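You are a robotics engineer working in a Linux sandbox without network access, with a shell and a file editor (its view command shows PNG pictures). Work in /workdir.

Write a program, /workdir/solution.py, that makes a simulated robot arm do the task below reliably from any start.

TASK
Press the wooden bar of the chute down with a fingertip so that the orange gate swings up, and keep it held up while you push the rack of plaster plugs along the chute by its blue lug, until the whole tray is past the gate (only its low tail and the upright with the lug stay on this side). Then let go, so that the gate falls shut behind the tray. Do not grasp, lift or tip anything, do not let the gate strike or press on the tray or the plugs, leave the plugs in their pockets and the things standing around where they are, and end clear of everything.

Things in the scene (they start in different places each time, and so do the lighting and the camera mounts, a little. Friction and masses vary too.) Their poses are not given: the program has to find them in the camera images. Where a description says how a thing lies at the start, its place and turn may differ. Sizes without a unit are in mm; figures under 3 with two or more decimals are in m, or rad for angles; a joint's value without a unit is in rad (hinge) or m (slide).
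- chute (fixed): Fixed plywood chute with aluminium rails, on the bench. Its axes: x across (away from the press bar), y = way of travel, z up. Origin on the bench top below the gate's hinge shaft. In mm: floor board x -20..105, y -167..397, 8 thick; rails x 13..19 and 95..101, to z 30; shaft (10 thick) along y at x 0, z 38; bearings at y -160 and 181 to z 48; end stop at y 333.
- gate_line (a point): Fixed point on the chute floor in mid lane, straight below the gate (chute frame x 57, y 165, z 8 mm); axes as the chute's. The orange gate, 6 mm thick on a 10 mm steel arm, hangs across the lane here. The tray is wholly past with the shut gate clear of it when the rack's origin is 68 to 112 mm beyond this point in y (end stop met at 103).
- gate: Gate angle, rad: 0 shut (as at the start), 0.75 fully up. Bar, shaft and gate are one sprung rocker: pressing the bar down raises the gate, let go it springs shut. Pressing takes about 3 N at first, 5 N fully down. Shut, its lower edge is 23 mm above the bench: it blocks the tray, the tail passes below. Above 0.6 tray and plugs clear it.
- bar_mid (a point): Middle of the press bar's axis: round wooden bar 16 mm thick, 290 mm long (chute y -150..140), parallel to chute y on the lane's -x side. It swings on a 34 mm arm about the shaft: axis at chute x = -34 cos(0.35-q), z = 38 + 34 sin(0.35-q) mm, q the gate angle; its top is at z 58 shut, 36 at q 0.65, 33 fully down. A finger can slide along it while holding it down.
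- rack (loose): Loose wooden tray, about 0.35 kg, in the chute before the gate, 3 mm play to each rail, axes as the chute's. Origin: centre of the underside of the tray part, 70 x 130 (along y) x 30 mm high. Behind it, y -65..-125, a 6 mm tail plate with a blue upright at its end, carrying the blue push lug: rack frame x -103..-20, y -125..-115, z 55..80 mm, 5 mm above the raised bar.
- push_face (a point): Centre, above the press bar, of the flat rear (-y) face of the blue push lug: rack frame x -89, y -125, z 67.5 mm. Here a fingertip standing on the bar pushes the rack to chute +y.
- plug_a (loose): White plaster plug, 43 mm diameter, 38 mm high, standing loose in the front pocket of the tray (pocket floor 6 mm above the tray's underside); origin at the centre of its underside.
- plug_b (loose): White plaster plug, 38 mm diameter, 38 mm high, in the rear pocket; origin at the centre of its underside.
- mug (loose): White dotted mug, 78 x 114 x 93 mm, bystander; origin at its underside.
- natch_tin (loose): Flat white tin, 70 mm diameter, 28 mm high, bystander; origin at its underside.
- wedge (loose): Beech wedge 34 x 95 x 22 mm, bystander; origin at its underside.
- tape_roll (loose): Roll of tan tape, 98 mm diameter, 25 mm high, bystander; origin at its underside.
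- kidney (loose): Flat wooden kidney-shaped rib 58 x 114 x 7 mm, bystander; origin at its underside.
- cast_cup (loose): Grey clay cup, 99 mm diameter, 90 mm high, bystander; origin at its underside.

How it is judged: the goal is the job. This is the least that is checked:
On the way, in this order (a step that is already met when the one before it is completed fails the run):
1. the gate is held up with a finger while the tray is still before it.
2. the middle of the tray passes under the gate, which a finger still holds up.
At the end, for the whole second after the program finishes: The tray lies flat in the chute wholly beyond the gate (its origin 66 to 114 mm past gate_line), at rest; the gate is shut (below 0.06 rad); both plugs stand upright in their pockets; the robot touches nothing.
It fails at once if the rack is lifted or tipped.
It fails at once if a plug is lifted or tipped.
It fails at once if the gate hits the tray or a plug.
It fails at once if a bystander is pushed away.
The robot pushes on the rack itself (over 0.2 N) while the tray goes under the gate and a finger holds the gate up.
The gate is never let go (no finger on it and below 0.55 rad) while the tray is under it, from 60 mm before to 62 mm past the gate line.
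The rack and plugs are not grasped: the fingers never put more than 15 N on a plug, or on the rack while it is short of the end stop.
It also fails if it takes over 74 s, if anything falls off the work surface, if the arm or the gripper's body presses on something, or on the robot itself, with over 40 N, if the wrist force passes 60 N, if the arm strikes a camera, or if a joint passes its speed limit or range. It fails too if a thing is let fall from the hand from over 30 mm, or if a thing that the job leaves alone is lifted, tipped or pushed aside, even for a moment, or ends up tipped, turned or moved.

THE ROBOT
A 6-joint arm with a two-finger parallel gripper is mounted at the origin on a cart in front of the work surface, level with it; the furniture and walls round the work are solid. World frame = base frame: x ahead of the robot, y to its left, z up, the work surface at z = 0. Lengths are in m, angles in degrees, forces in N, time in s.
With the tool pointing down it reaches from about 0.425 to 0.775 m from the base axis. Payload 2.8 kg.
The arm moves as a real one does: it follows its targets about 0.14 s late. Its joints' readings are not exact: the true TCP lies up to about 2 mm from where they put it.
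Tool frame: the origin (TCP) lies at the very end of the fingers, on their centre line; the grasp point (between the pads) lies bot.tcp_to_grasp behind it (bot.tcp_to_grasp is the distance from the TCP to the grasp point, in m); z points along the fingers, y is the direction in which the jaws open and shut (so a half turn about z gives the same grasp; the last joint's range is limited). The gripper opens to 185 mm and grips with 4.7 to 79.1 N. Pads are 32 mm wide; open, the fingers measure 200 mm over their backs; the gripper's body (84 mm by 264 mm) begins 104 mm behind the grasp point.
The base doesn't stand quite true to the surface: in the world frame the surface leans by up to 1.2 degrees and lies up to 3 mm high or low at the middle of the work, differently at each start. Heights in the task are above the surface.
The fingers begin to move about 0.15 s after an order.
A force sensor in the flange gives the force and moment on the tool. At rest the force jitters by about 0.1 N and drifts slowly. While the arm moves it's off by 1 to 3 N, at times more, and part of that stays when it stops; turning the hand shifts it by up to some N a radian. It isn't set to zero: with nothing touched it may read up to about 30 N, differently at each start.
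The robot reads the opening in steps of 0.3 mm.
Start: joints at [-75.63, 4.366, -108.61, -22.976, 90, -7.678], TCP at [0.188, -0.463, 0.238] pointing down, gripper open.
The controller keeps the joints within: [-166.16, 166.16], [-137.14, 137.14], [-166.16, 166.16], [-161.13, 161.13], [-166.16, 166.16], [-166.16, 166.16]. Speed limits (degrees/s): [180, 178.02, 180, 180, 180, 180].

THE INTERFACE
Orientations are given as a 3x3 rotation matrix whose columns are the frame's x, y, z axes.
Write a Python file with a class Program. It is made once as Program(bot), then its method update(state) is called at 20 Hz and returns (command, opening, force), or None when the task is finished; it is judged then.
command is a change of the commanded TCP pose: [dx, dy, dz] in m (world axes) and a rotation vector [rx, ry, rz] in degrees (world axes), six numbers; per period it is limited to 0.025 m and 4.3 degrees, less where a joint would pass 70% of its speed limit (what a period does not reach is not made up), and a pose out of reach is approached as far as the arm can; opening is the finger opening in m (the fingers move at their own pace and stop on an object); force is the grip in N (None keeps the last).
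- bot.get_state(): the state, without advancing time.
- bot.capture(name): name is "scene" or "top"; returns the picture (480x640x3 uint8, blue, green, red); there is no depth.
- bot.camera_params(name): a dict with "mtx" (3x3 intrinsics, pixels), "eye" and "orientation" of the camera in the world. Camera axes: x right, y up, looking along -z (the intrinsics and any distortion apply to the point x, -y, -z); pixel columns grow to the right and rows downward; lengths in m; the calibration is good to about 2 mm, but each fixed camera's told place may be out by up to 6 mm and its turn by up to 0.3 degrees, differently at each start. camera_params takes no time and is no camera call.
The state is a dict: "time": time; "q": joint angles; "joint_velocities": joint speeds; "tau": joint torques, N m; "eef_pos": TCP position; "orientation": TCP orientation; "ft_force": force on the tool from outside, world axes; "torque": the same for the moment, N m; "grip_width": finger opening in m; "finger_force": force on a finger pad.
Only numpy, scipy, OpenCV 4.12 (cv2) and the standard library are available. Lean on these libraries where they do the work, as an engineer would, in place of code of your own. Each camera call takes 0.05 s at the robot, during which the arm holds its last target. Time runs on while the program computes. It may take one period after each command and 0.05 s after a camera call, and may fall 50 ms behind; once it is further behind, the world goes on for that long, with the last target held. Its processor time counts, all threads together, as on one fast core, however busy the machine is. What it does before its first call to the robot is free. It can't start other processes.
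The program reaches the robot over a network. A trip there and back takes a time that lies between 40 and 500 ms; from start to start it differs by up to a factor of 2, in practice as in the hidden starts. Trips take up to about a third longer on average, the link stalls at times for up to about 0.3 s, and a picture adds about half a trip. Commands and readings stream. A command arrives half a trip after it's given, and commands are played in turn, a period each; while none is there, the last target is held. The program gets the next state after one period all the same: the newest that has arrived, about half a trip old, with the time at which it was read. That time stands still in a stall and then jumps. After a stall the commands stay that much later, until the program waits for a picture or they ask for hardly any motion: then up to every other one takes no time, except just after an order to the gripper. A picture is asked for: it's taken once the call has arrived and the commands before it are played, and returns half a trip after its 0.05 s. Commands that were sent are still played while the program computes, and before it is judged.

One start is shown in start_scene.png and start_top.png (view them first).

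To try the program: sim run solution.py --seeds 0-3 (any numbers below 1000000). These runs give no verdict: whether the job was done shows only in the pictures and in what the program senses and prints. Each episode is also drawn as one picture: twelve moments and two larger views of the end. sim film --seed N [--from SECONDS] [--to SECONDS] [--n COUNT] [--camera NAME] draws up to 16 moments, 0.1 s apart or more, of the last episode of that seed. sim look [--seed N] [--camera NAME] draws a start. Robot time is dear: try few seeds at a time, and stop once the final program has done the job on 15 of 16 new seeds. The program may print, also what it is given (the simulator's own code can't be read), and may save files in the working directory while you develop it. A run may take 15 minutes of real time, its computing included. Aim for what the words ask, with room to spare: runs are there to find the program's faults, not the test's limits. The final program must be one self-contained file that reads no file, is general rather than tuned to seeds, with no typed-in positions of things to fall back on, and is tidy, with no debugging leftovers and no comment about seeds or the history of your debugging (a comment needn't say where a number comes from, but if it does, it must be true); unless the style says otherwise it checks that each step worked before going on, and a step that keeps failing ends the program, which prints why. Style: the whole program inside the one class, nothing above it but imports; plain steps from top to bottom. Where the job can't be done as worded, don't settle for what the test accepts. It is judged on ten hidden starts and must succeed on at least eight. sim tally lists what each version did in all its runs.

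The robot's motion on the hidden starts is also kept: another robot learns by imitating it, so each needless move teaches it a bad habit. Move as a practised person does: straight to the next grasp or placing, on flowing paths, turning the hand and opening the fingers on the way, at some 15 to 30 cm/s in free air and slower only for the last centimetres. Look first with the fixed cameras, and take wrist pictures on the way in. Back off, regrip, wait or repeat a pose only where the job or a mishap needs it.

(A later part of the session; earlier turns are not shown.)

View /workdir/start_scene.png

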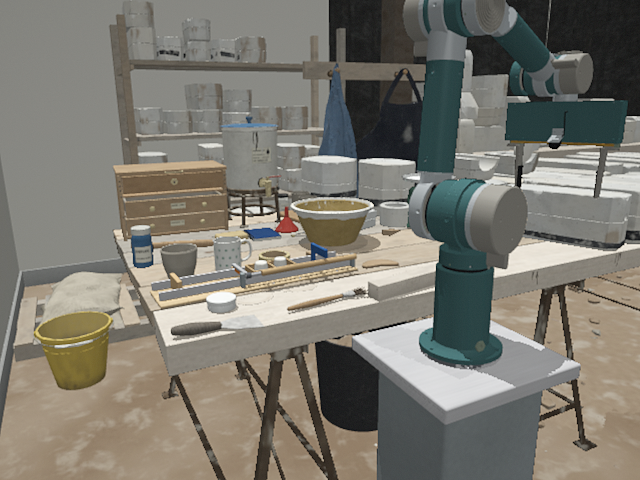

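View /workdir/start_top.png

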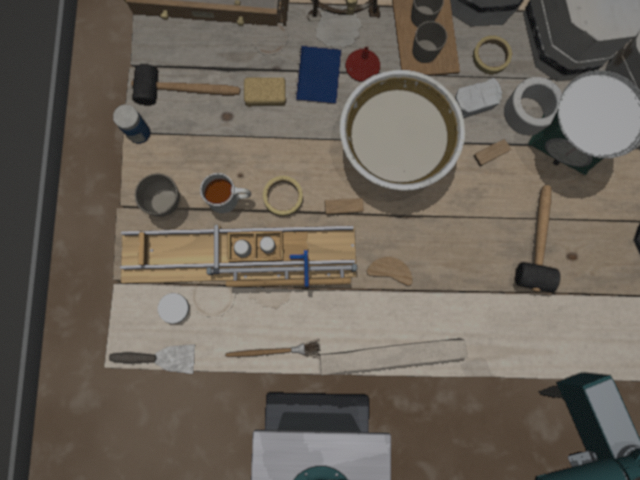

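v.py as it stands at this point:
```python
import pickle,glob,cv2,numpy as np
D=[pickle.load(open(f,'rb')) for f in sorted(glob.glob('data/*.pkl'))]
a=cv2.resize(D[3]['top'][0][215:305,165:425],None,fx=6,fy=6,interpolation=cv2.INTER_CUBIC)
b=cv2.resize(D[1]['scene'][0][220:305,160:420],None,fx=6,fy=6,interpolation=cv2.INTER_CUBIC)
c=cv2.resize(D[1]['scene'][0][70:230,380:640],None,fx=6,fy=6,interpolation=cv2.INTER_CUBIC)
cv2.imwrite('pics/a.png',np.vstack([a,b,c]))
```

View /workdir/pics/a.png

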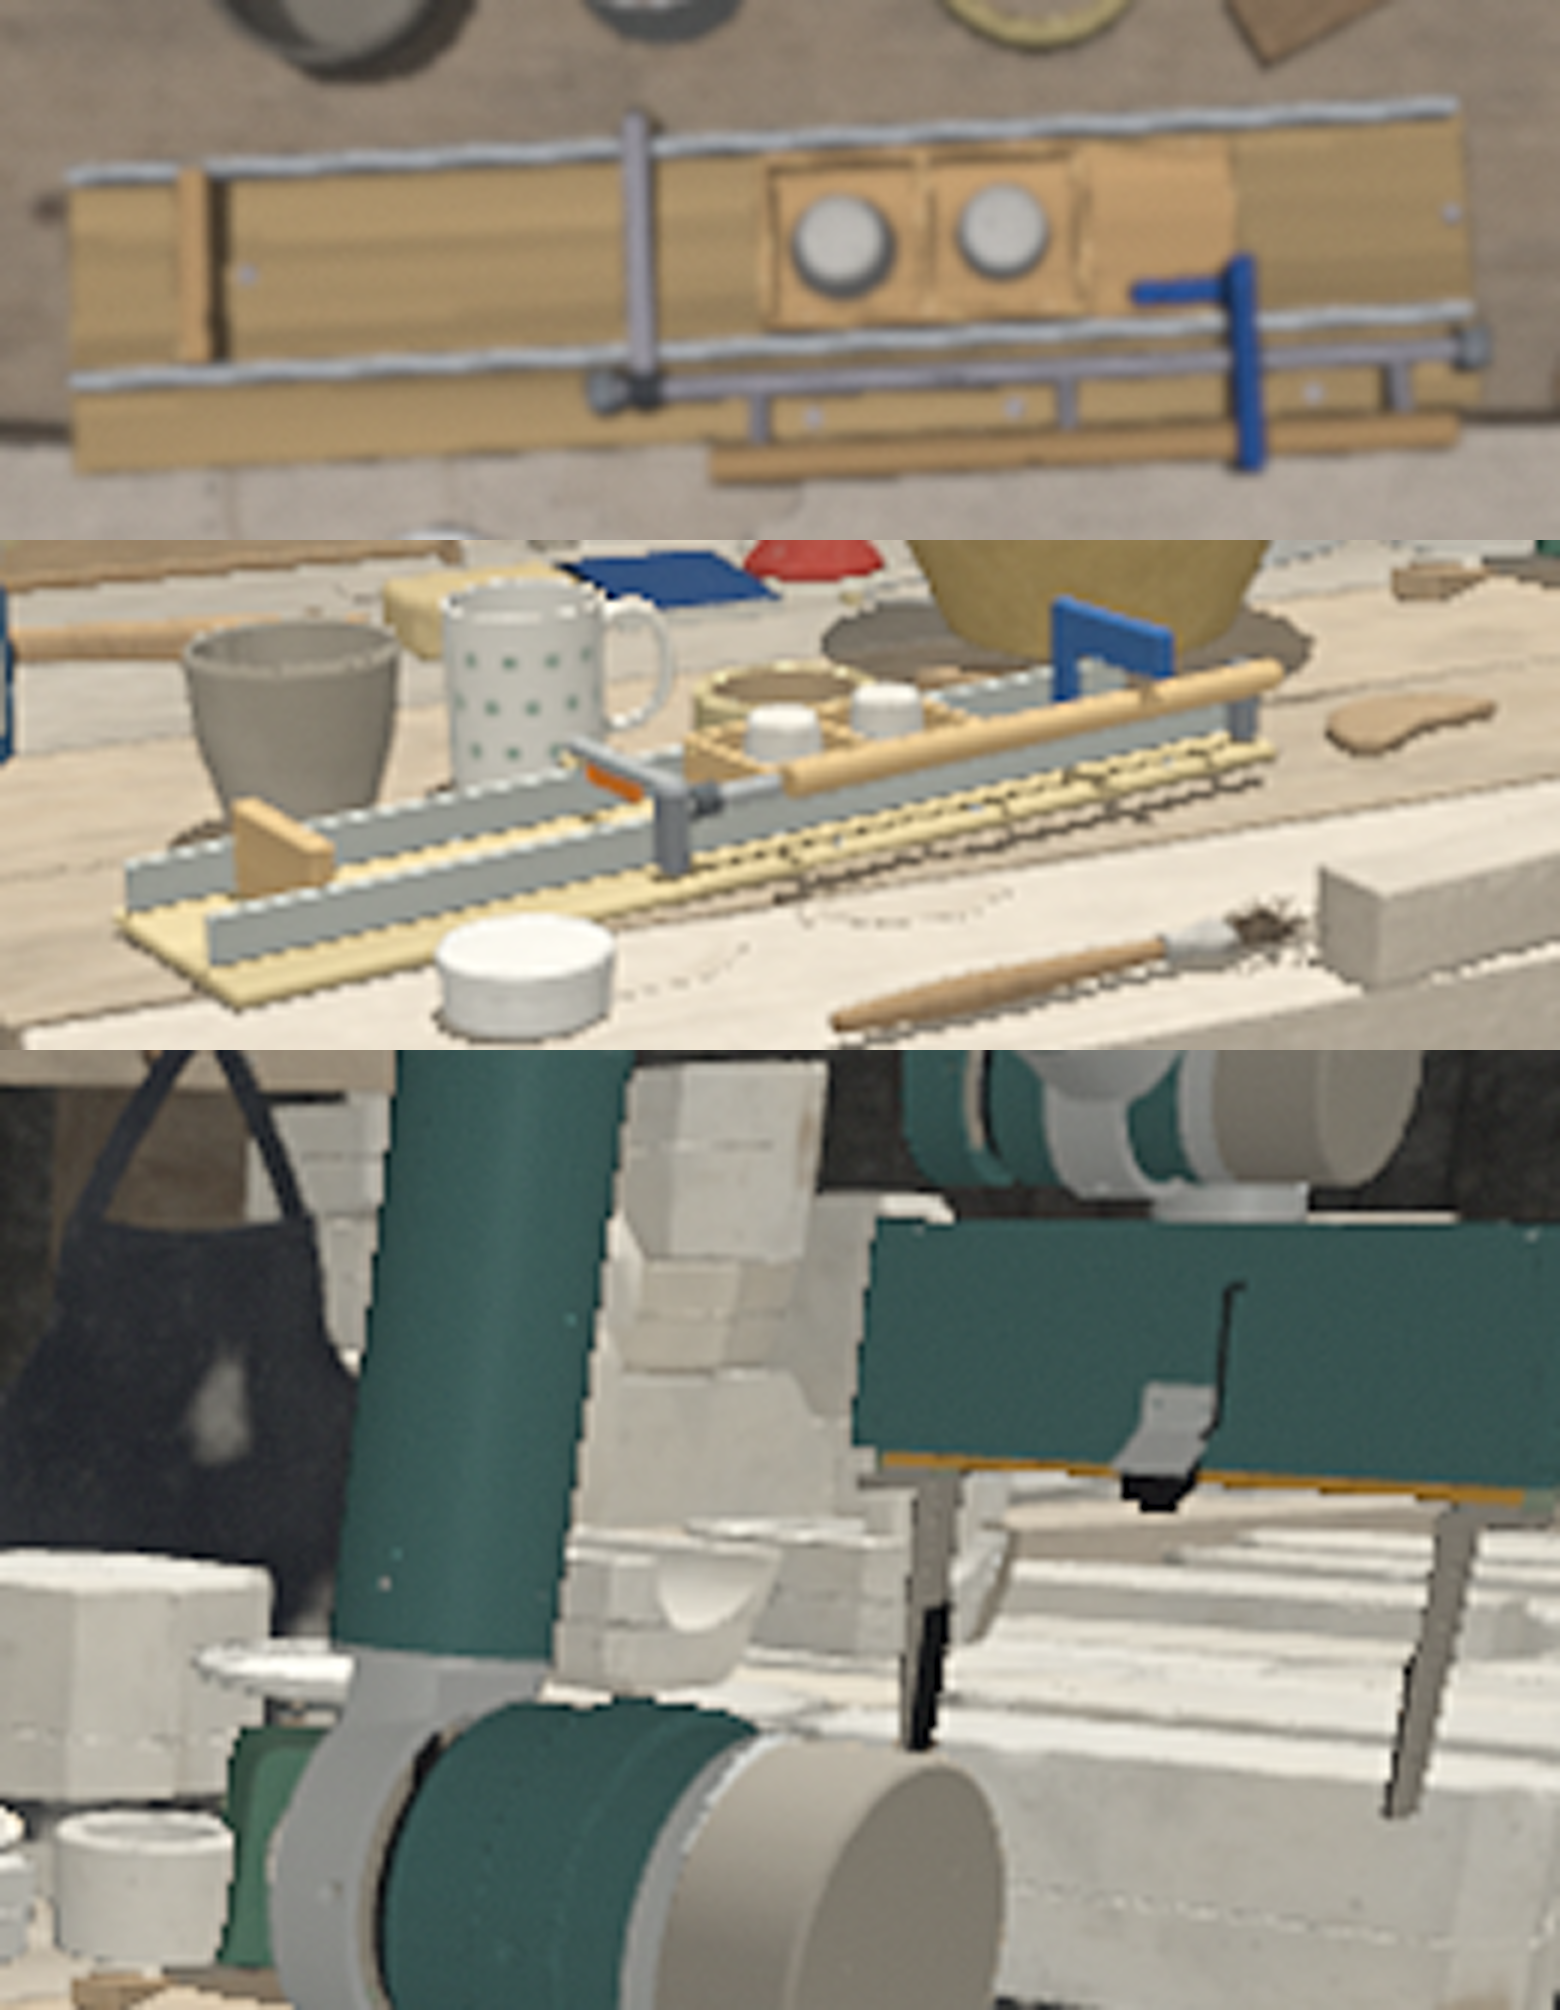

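```bash
cd /workdir; cat > v.py <<'E'
import pickle,glob,cv2,numpy as np
D=[pickle.load(open(f,'rb')) for f in sorted(glob.glob('data/*.pkl'))]
def Y(i):
    i=i.astype(np.float32)+8; return ((i[...,2]+i[...,1])/2-i[...,0])/i.mean(2)
g=lambda y:np.clip(y*300+60,0,255).astype(np.uint8)
t=[np.hstack([cv2.resize(g(Y(d['top'][0]))[180:310,110:450],None,fx=2.6,fy=2.6,interpolation=cv2.INTER_CUBIC),cv2.resize(g(Y(d['scene'][0]))[200:330,110:450],None,fx=2.6,fy=2.6,interpolation=cv2.INTER_CUBIC)]) for d in D]
cv2.imwrite('pics/a.png',np.vstack([t[i] for i in (0,1,2,4,5)]))
cv2.imwrite('pics/b.png',np.vstack([np.hstack([d['top'][0] for d in D[i:i+3]]) for i in (0,3)]))
E
python3 v.py
```

View /workdir/pics/a.png

View /workdir/pics/b.png

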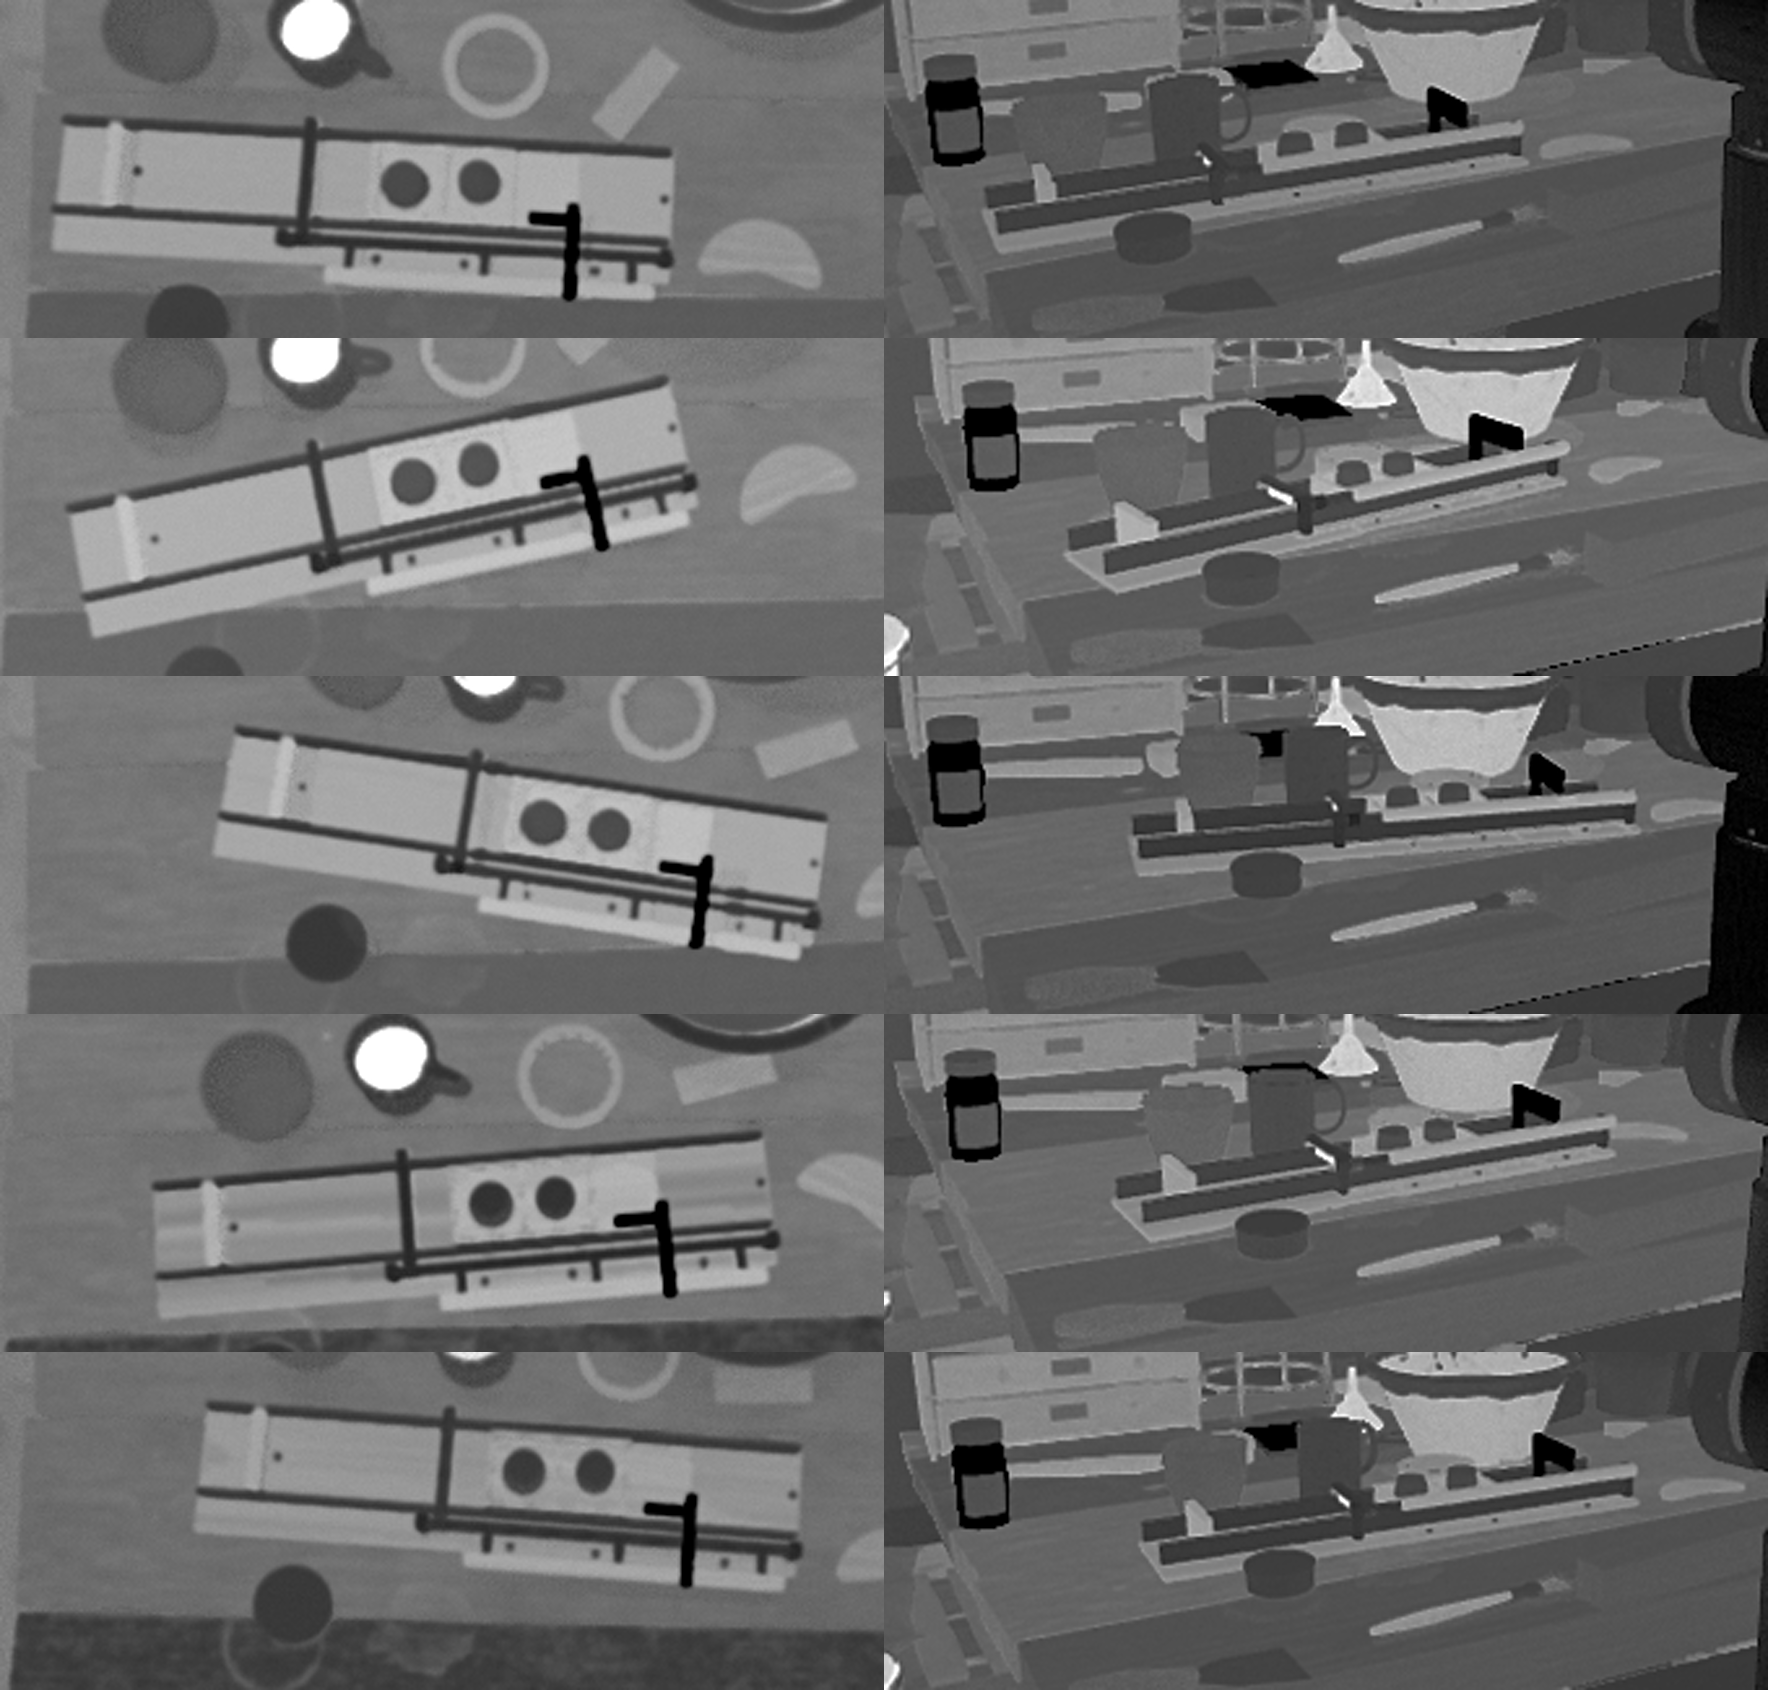

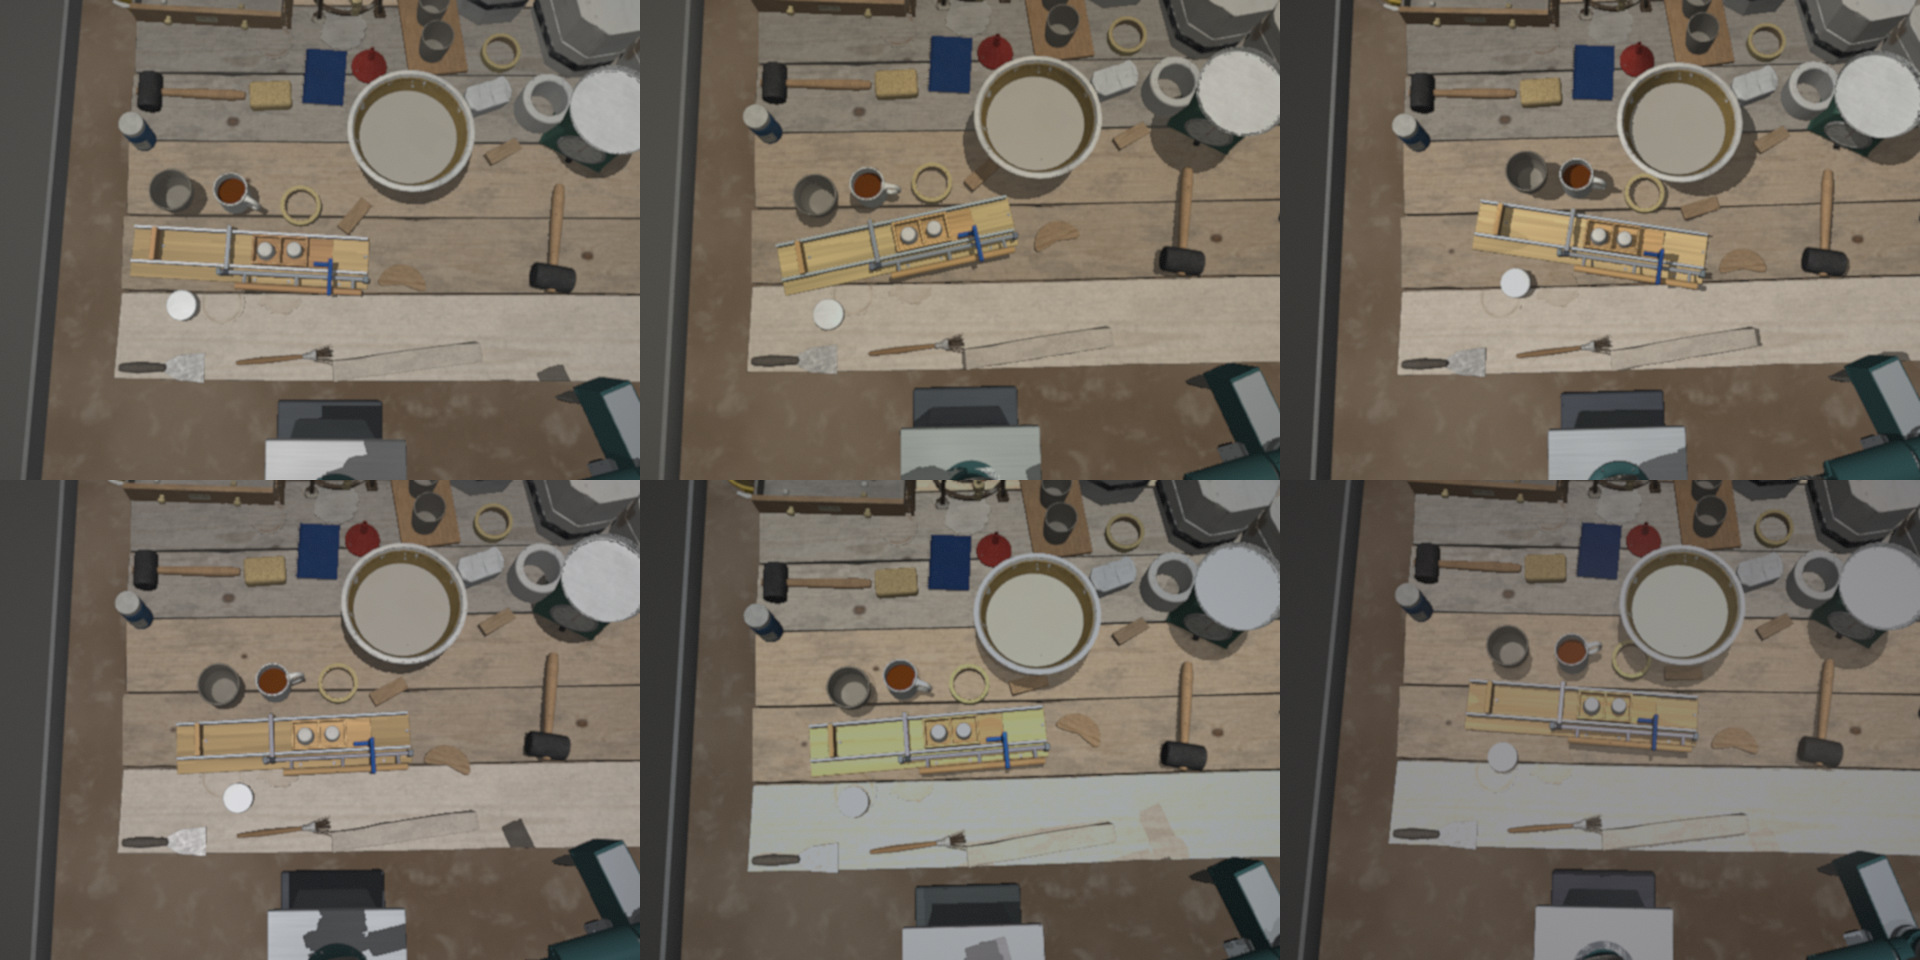

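```bash
cd /workdir; cat > vis.py <<'E'
import itertools
import cv2
import numpy as np
from scipy.optimize import approx_fprime, least_squares
from scipy.spatial.transform import Rotation
class V:
    WOOD, METAL, BLUE = (255,0,0),(0,255,0),(0,0,255)
    @staticmethod
    def box(x,y,z): return np.array(list(itertools.product(x,y,z)))/1000
    @staticmethod
    def rod(x,z,r,y):
        a=np.linspace(0,2*np.pi,12,endpoint=False)
        return np.array([(x+r*np.cos(t),e,z+r*np.sin(t)) for t in a for e in y])/1000
    def parts(s,rack=None):
        b=s.box
        P=[(b((-20,105),(-167,397),(0,8)),s.WOOD),(b((95,101),(-167,397),(8,30)),s.METAL),(b((19,95),(333,345),(8,40)),s.WOOD)]
        if rack is not None:
            P+=[(b((22,92),(rack-65,rack+65),(8,38)),s.WOOD),(b((25,37),(rack-125,rack-115),(14,88)),s.BLUE)]
        P+=[(b((13,19),(-167,397),(8,30)),s.METAL),(s.rod(0,38,5,(-160,181)),s.METAL),(b((-7,7),(-166,-154),(8,48)),s.METAL),
            (b((0,110),(160,170),(38,48)),s.METAL),(b((-7,7),(175,187),(8,48)),s.METAL),(s.rod(-31.9,49.7,8,(-150,140)),s.WOOD)]
        if rack is not None: P+=[(b((-46,37),(rack-125,rack-115),(63,88)),s.BLUE)]
        return P
    @staticmethod
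    def project(cam,p):
        c=(p-cam['eye'])@cam['orientation']*[1,-1,-1]
        h=c@cam['mtx'].T
        return h[...,:2]/h[...,2:]
    @staticmethod
    def yellowness(i):
        i=i.astype(np.float32)+8
        return np.clip(((i[...,2]+i[...,1])/2-i[...,0])/i.mean(2),-.4,.6)
    @staticmethod
    def place(parts,pose):
        R=Rotation.from_euler('ZX',pose[3:5],degrees=True).as_matrix()
        return [(p@R.T+np.array(pose[:3])/1000,c) for p,c in parts]
    def draw(s,cam,parts,roi,k=3):
        x,y,w,h=roi
        im=np.zeros((h*k,w*k,3),np.uint8)
        for p,c in parts:
            u=((s.project(cam,p)-(x,y)+.5)*k-.5)*16
            cv2.fillConvexPoly(im,cv2.convexHull(u.round().astype(np.int32)),c,cv2.LINE_8,4)
        return cv2.GaussianBlur(cv2.resize(im,(w,h),interpolation=cv2.INTER_AREA).astype(np.float32)/255,(0,0),1.0)
    def fit(s,cam,feat,model,x0,step):
        x0=np.array(x0,float); step=np.array(step,float)
        u=np.vstack([s.project(cam,p) for p,_ in model(x0)])
        lo=np.maximum(u.min(0)-8,0).astype(int); hi=np.minimum(u.max(0)+8,(640,480)).astype(int)
        roi=(*lo,*(hi-lo))
        m=cv2.dilate(s.draw(cam,model(x0),roi).sum(2),np.ones((7,7)))>.5
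        f=cv2.GaussianBlur(feat,(0,0),.7)[lo[1]:hi[1],lo[0]:hi[0]][m]
        def res(d):
            A=s.draw(cam,model(x0+d*step),roi)[m]
            A=np.c_[A,np.ones(len(A))]
            return A@np.linalg.lstsq(A.T@A,A.T@f,rcond=None)[0]-f
        r=least_squares(res,np.zeros(len(x0)),jac=lambda d:approx_fprime(d,lambda e:res(e-0),1.)*.5+approx_fprime(d,res,-1.)*.5,x_scale=10.,loss='soft_l1',f_scale=.05,xtol=1e-2,ftol=1e-3,max_nfev=12)
        return x0+r.x*step,1-np.var(r.fun)/np.var(f),r.nfev
    def coarse(s,cam,feat):
        g=4
        X,Y=np.meshgrid(np.arange(250,950,g),np.arange(-600,700,g),indexing='ij')
        u=s.project(cam,np.dstack([X,Y,np.full(X.shape,30)])/1000).astype(np.float32)
        plan=cv2.remap(cv2.GaussianBlur(feat,(0,0),1),u,None,cv2.INTER_LINEAR,borderMode=cv2.BORDER_REPLICATE)
        best=(-1,)
        for yaw in range(-30,31,2):
            P=s.place(s.parts(),(0,0,0,yaw,0))
            pts=np.vstack([p for p,_ in P])[:,:2]*1000
            lo=pts.min(0)-12; n=((pts.max(0)+12-lo)/g).astype(int)
            t=np.zeros(n,np.float32)
            for p,c in P:
                cv2.fillConvexPoly(t,cv2.convexHull(((p[:,:2]*1000-lo)[:,::-1]/g*16).astype(np.int32)),1. if c==s.WOOD else -.7,cv2.LINE_8,4)
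            _,v,_,(j,i)=cv2.minMaxLoc(cv2.matchTemplate(plan,cv2.GaussianBlur(t,(0,0),.8),cv2.TM_CCOEFF_NORMED))
            best=max(best,(v,X[i,j]-lo[0],Y[i,j]-lo[1],yaw))
        return best
    def lug(s,cam,feat,pose):
        ys=np.arange(-30,290.)
        X,Y=np.meshgrid(np.arange(-40,10,5),ys-120)
        p=s.place([(np.dstack([X,Y,np.full(X.shape,76)])/1000,0)],pose)[0][0]
        v=cv2.remap(feat,s.project(cam,p).astype(np.float32),None,cv2.INTER_LINEAR).mean(1)
        v=np.convolve(v,np.ones(9)/9,'same')
        return ys[v.argmin()],v.min()
    def all(s,d):
        (ti,tc),(si,sc)=d['top'],d['scene']
        tf,sf=s.yellowness(ti),s.yellowness(si)
        v,x,y,yaw=s.coarse(tc,tf)
        r,rv=s.lug(tc,tf,(x,y,0,yaw,0))
        a,q,n=s.fit(tc,tf,lambda p:s.place(s.parts(p[3]),(p[0],p[1],0,p[2],0)),(x,y,yaw,r),(1,1,.2,1))
        b,q2,n2=s.fit(sc,sf,lambda p:s.place(s.parts(a[3]),(a[0],p[0],p[1],a[2],p[2])),(a[1],0,0),(1,1,.2))
        return (v,x,y,yaw,r,rv),a,q,n,b,q2,n2
if __name__=='__main__':
    import pickle,glob,time
    np.set_printoptions(precision=2,suppress=True,linewidth=200)
    cv2.setNumThreads(1)
    s=V(); out=[]
    for f in sorted(glob.glob('data/*.pkl')):
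        d=pickle.load(open(f,'rb')); t=time.process_time()
        c,a,q,n,b,q2,n2=s.all(d); print(np.array(c),a,round(q,2),n,b,round(q2,2),n2,round(time.process_time()-t,2))
        row=[]
        for nm,pose in (('top',(a[0],a[1],0,a[2],0)),('scene',(a[0],b[0],b[1],a[2],b[2]))):
            im,cam=d[nm]; im=cv2.resize(im,None,fx=4,fy=4,interpolation=cv2.INTER_CUBIC)
            P=s.place(s.parts(a[3]),pose)
            for p,_ in P: cv2.polylines(im,[cv2.convexHull(((s.project(cam,p)+.5)*4-.5).round().astype(np.int32))],True,(0,0,255),1)
            u=(s.project(cam,P[0][0]).mean(0)*4).astype(int); row.append(im[u[1]-200:u[1]+170,u[0]-500:u[0]+500])
        out.append(np.hstack(row))
    cv2.imwrite('pics/a.png',np.vstack(out[:5]))
E
OMP_NUM_THREADS=1 python3 vis.py
```

View /workdir/pics/a.png

```text
[  0.7  527.11  94.56  -2.    41.    -0.36] [526.48  92.67  -3.09  43.11] 0.74 9 [83.82 -2.73  0.82] 0.74 10 1.57
[  0.73 552.1   51.51  12.    50.    -0.37] [552.64  49.65  11.21  52.08] 0.76 9 [45.55 -0.47  0.28] 0.64 9 1.5
[  0.72 535.34 -53.3  -10.    62.    -0.35] [534.04 -53.86 -10.58  62.97] 0.74 11 [-53.21  -9.74   1.  ] 0.76 10 1.89
[  0.75 502.76 -24.4    2.    52.    -0.38] [502.46 -25.43   2.06  53.24] 0.76 8 [-17.59  -0.59   0.3 ] 0.73 10 0.91
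[  0.63 535.57 -24.01   4.    61.    -0.38] [535.7  -24.     3.11  60.53] 0.69 5 [-20.09   6.74  -0.41] 0.71 12 1.53
[  0.68 563.11 -49.44  -2.    59.    -0.35] [561.56 -50.85  -3.02  60.07] 0.73 6 [-43.38   8.87   0.06] 0.74 8 1.41
[  0.66 573.36  37.06  -6.    67.    -0.38] [571.32  34.54  -7.02  69.44] 0.69 7 [30.76 -4.89  1.13] 0.67 7 0.92
[  0.58 585.36  21.06  -6.    49.    -0.37] [587.36  20.06  -5.86  50.43] 0.69 9 [27.04  2.25  0.73] 0.65 7 1.27
```

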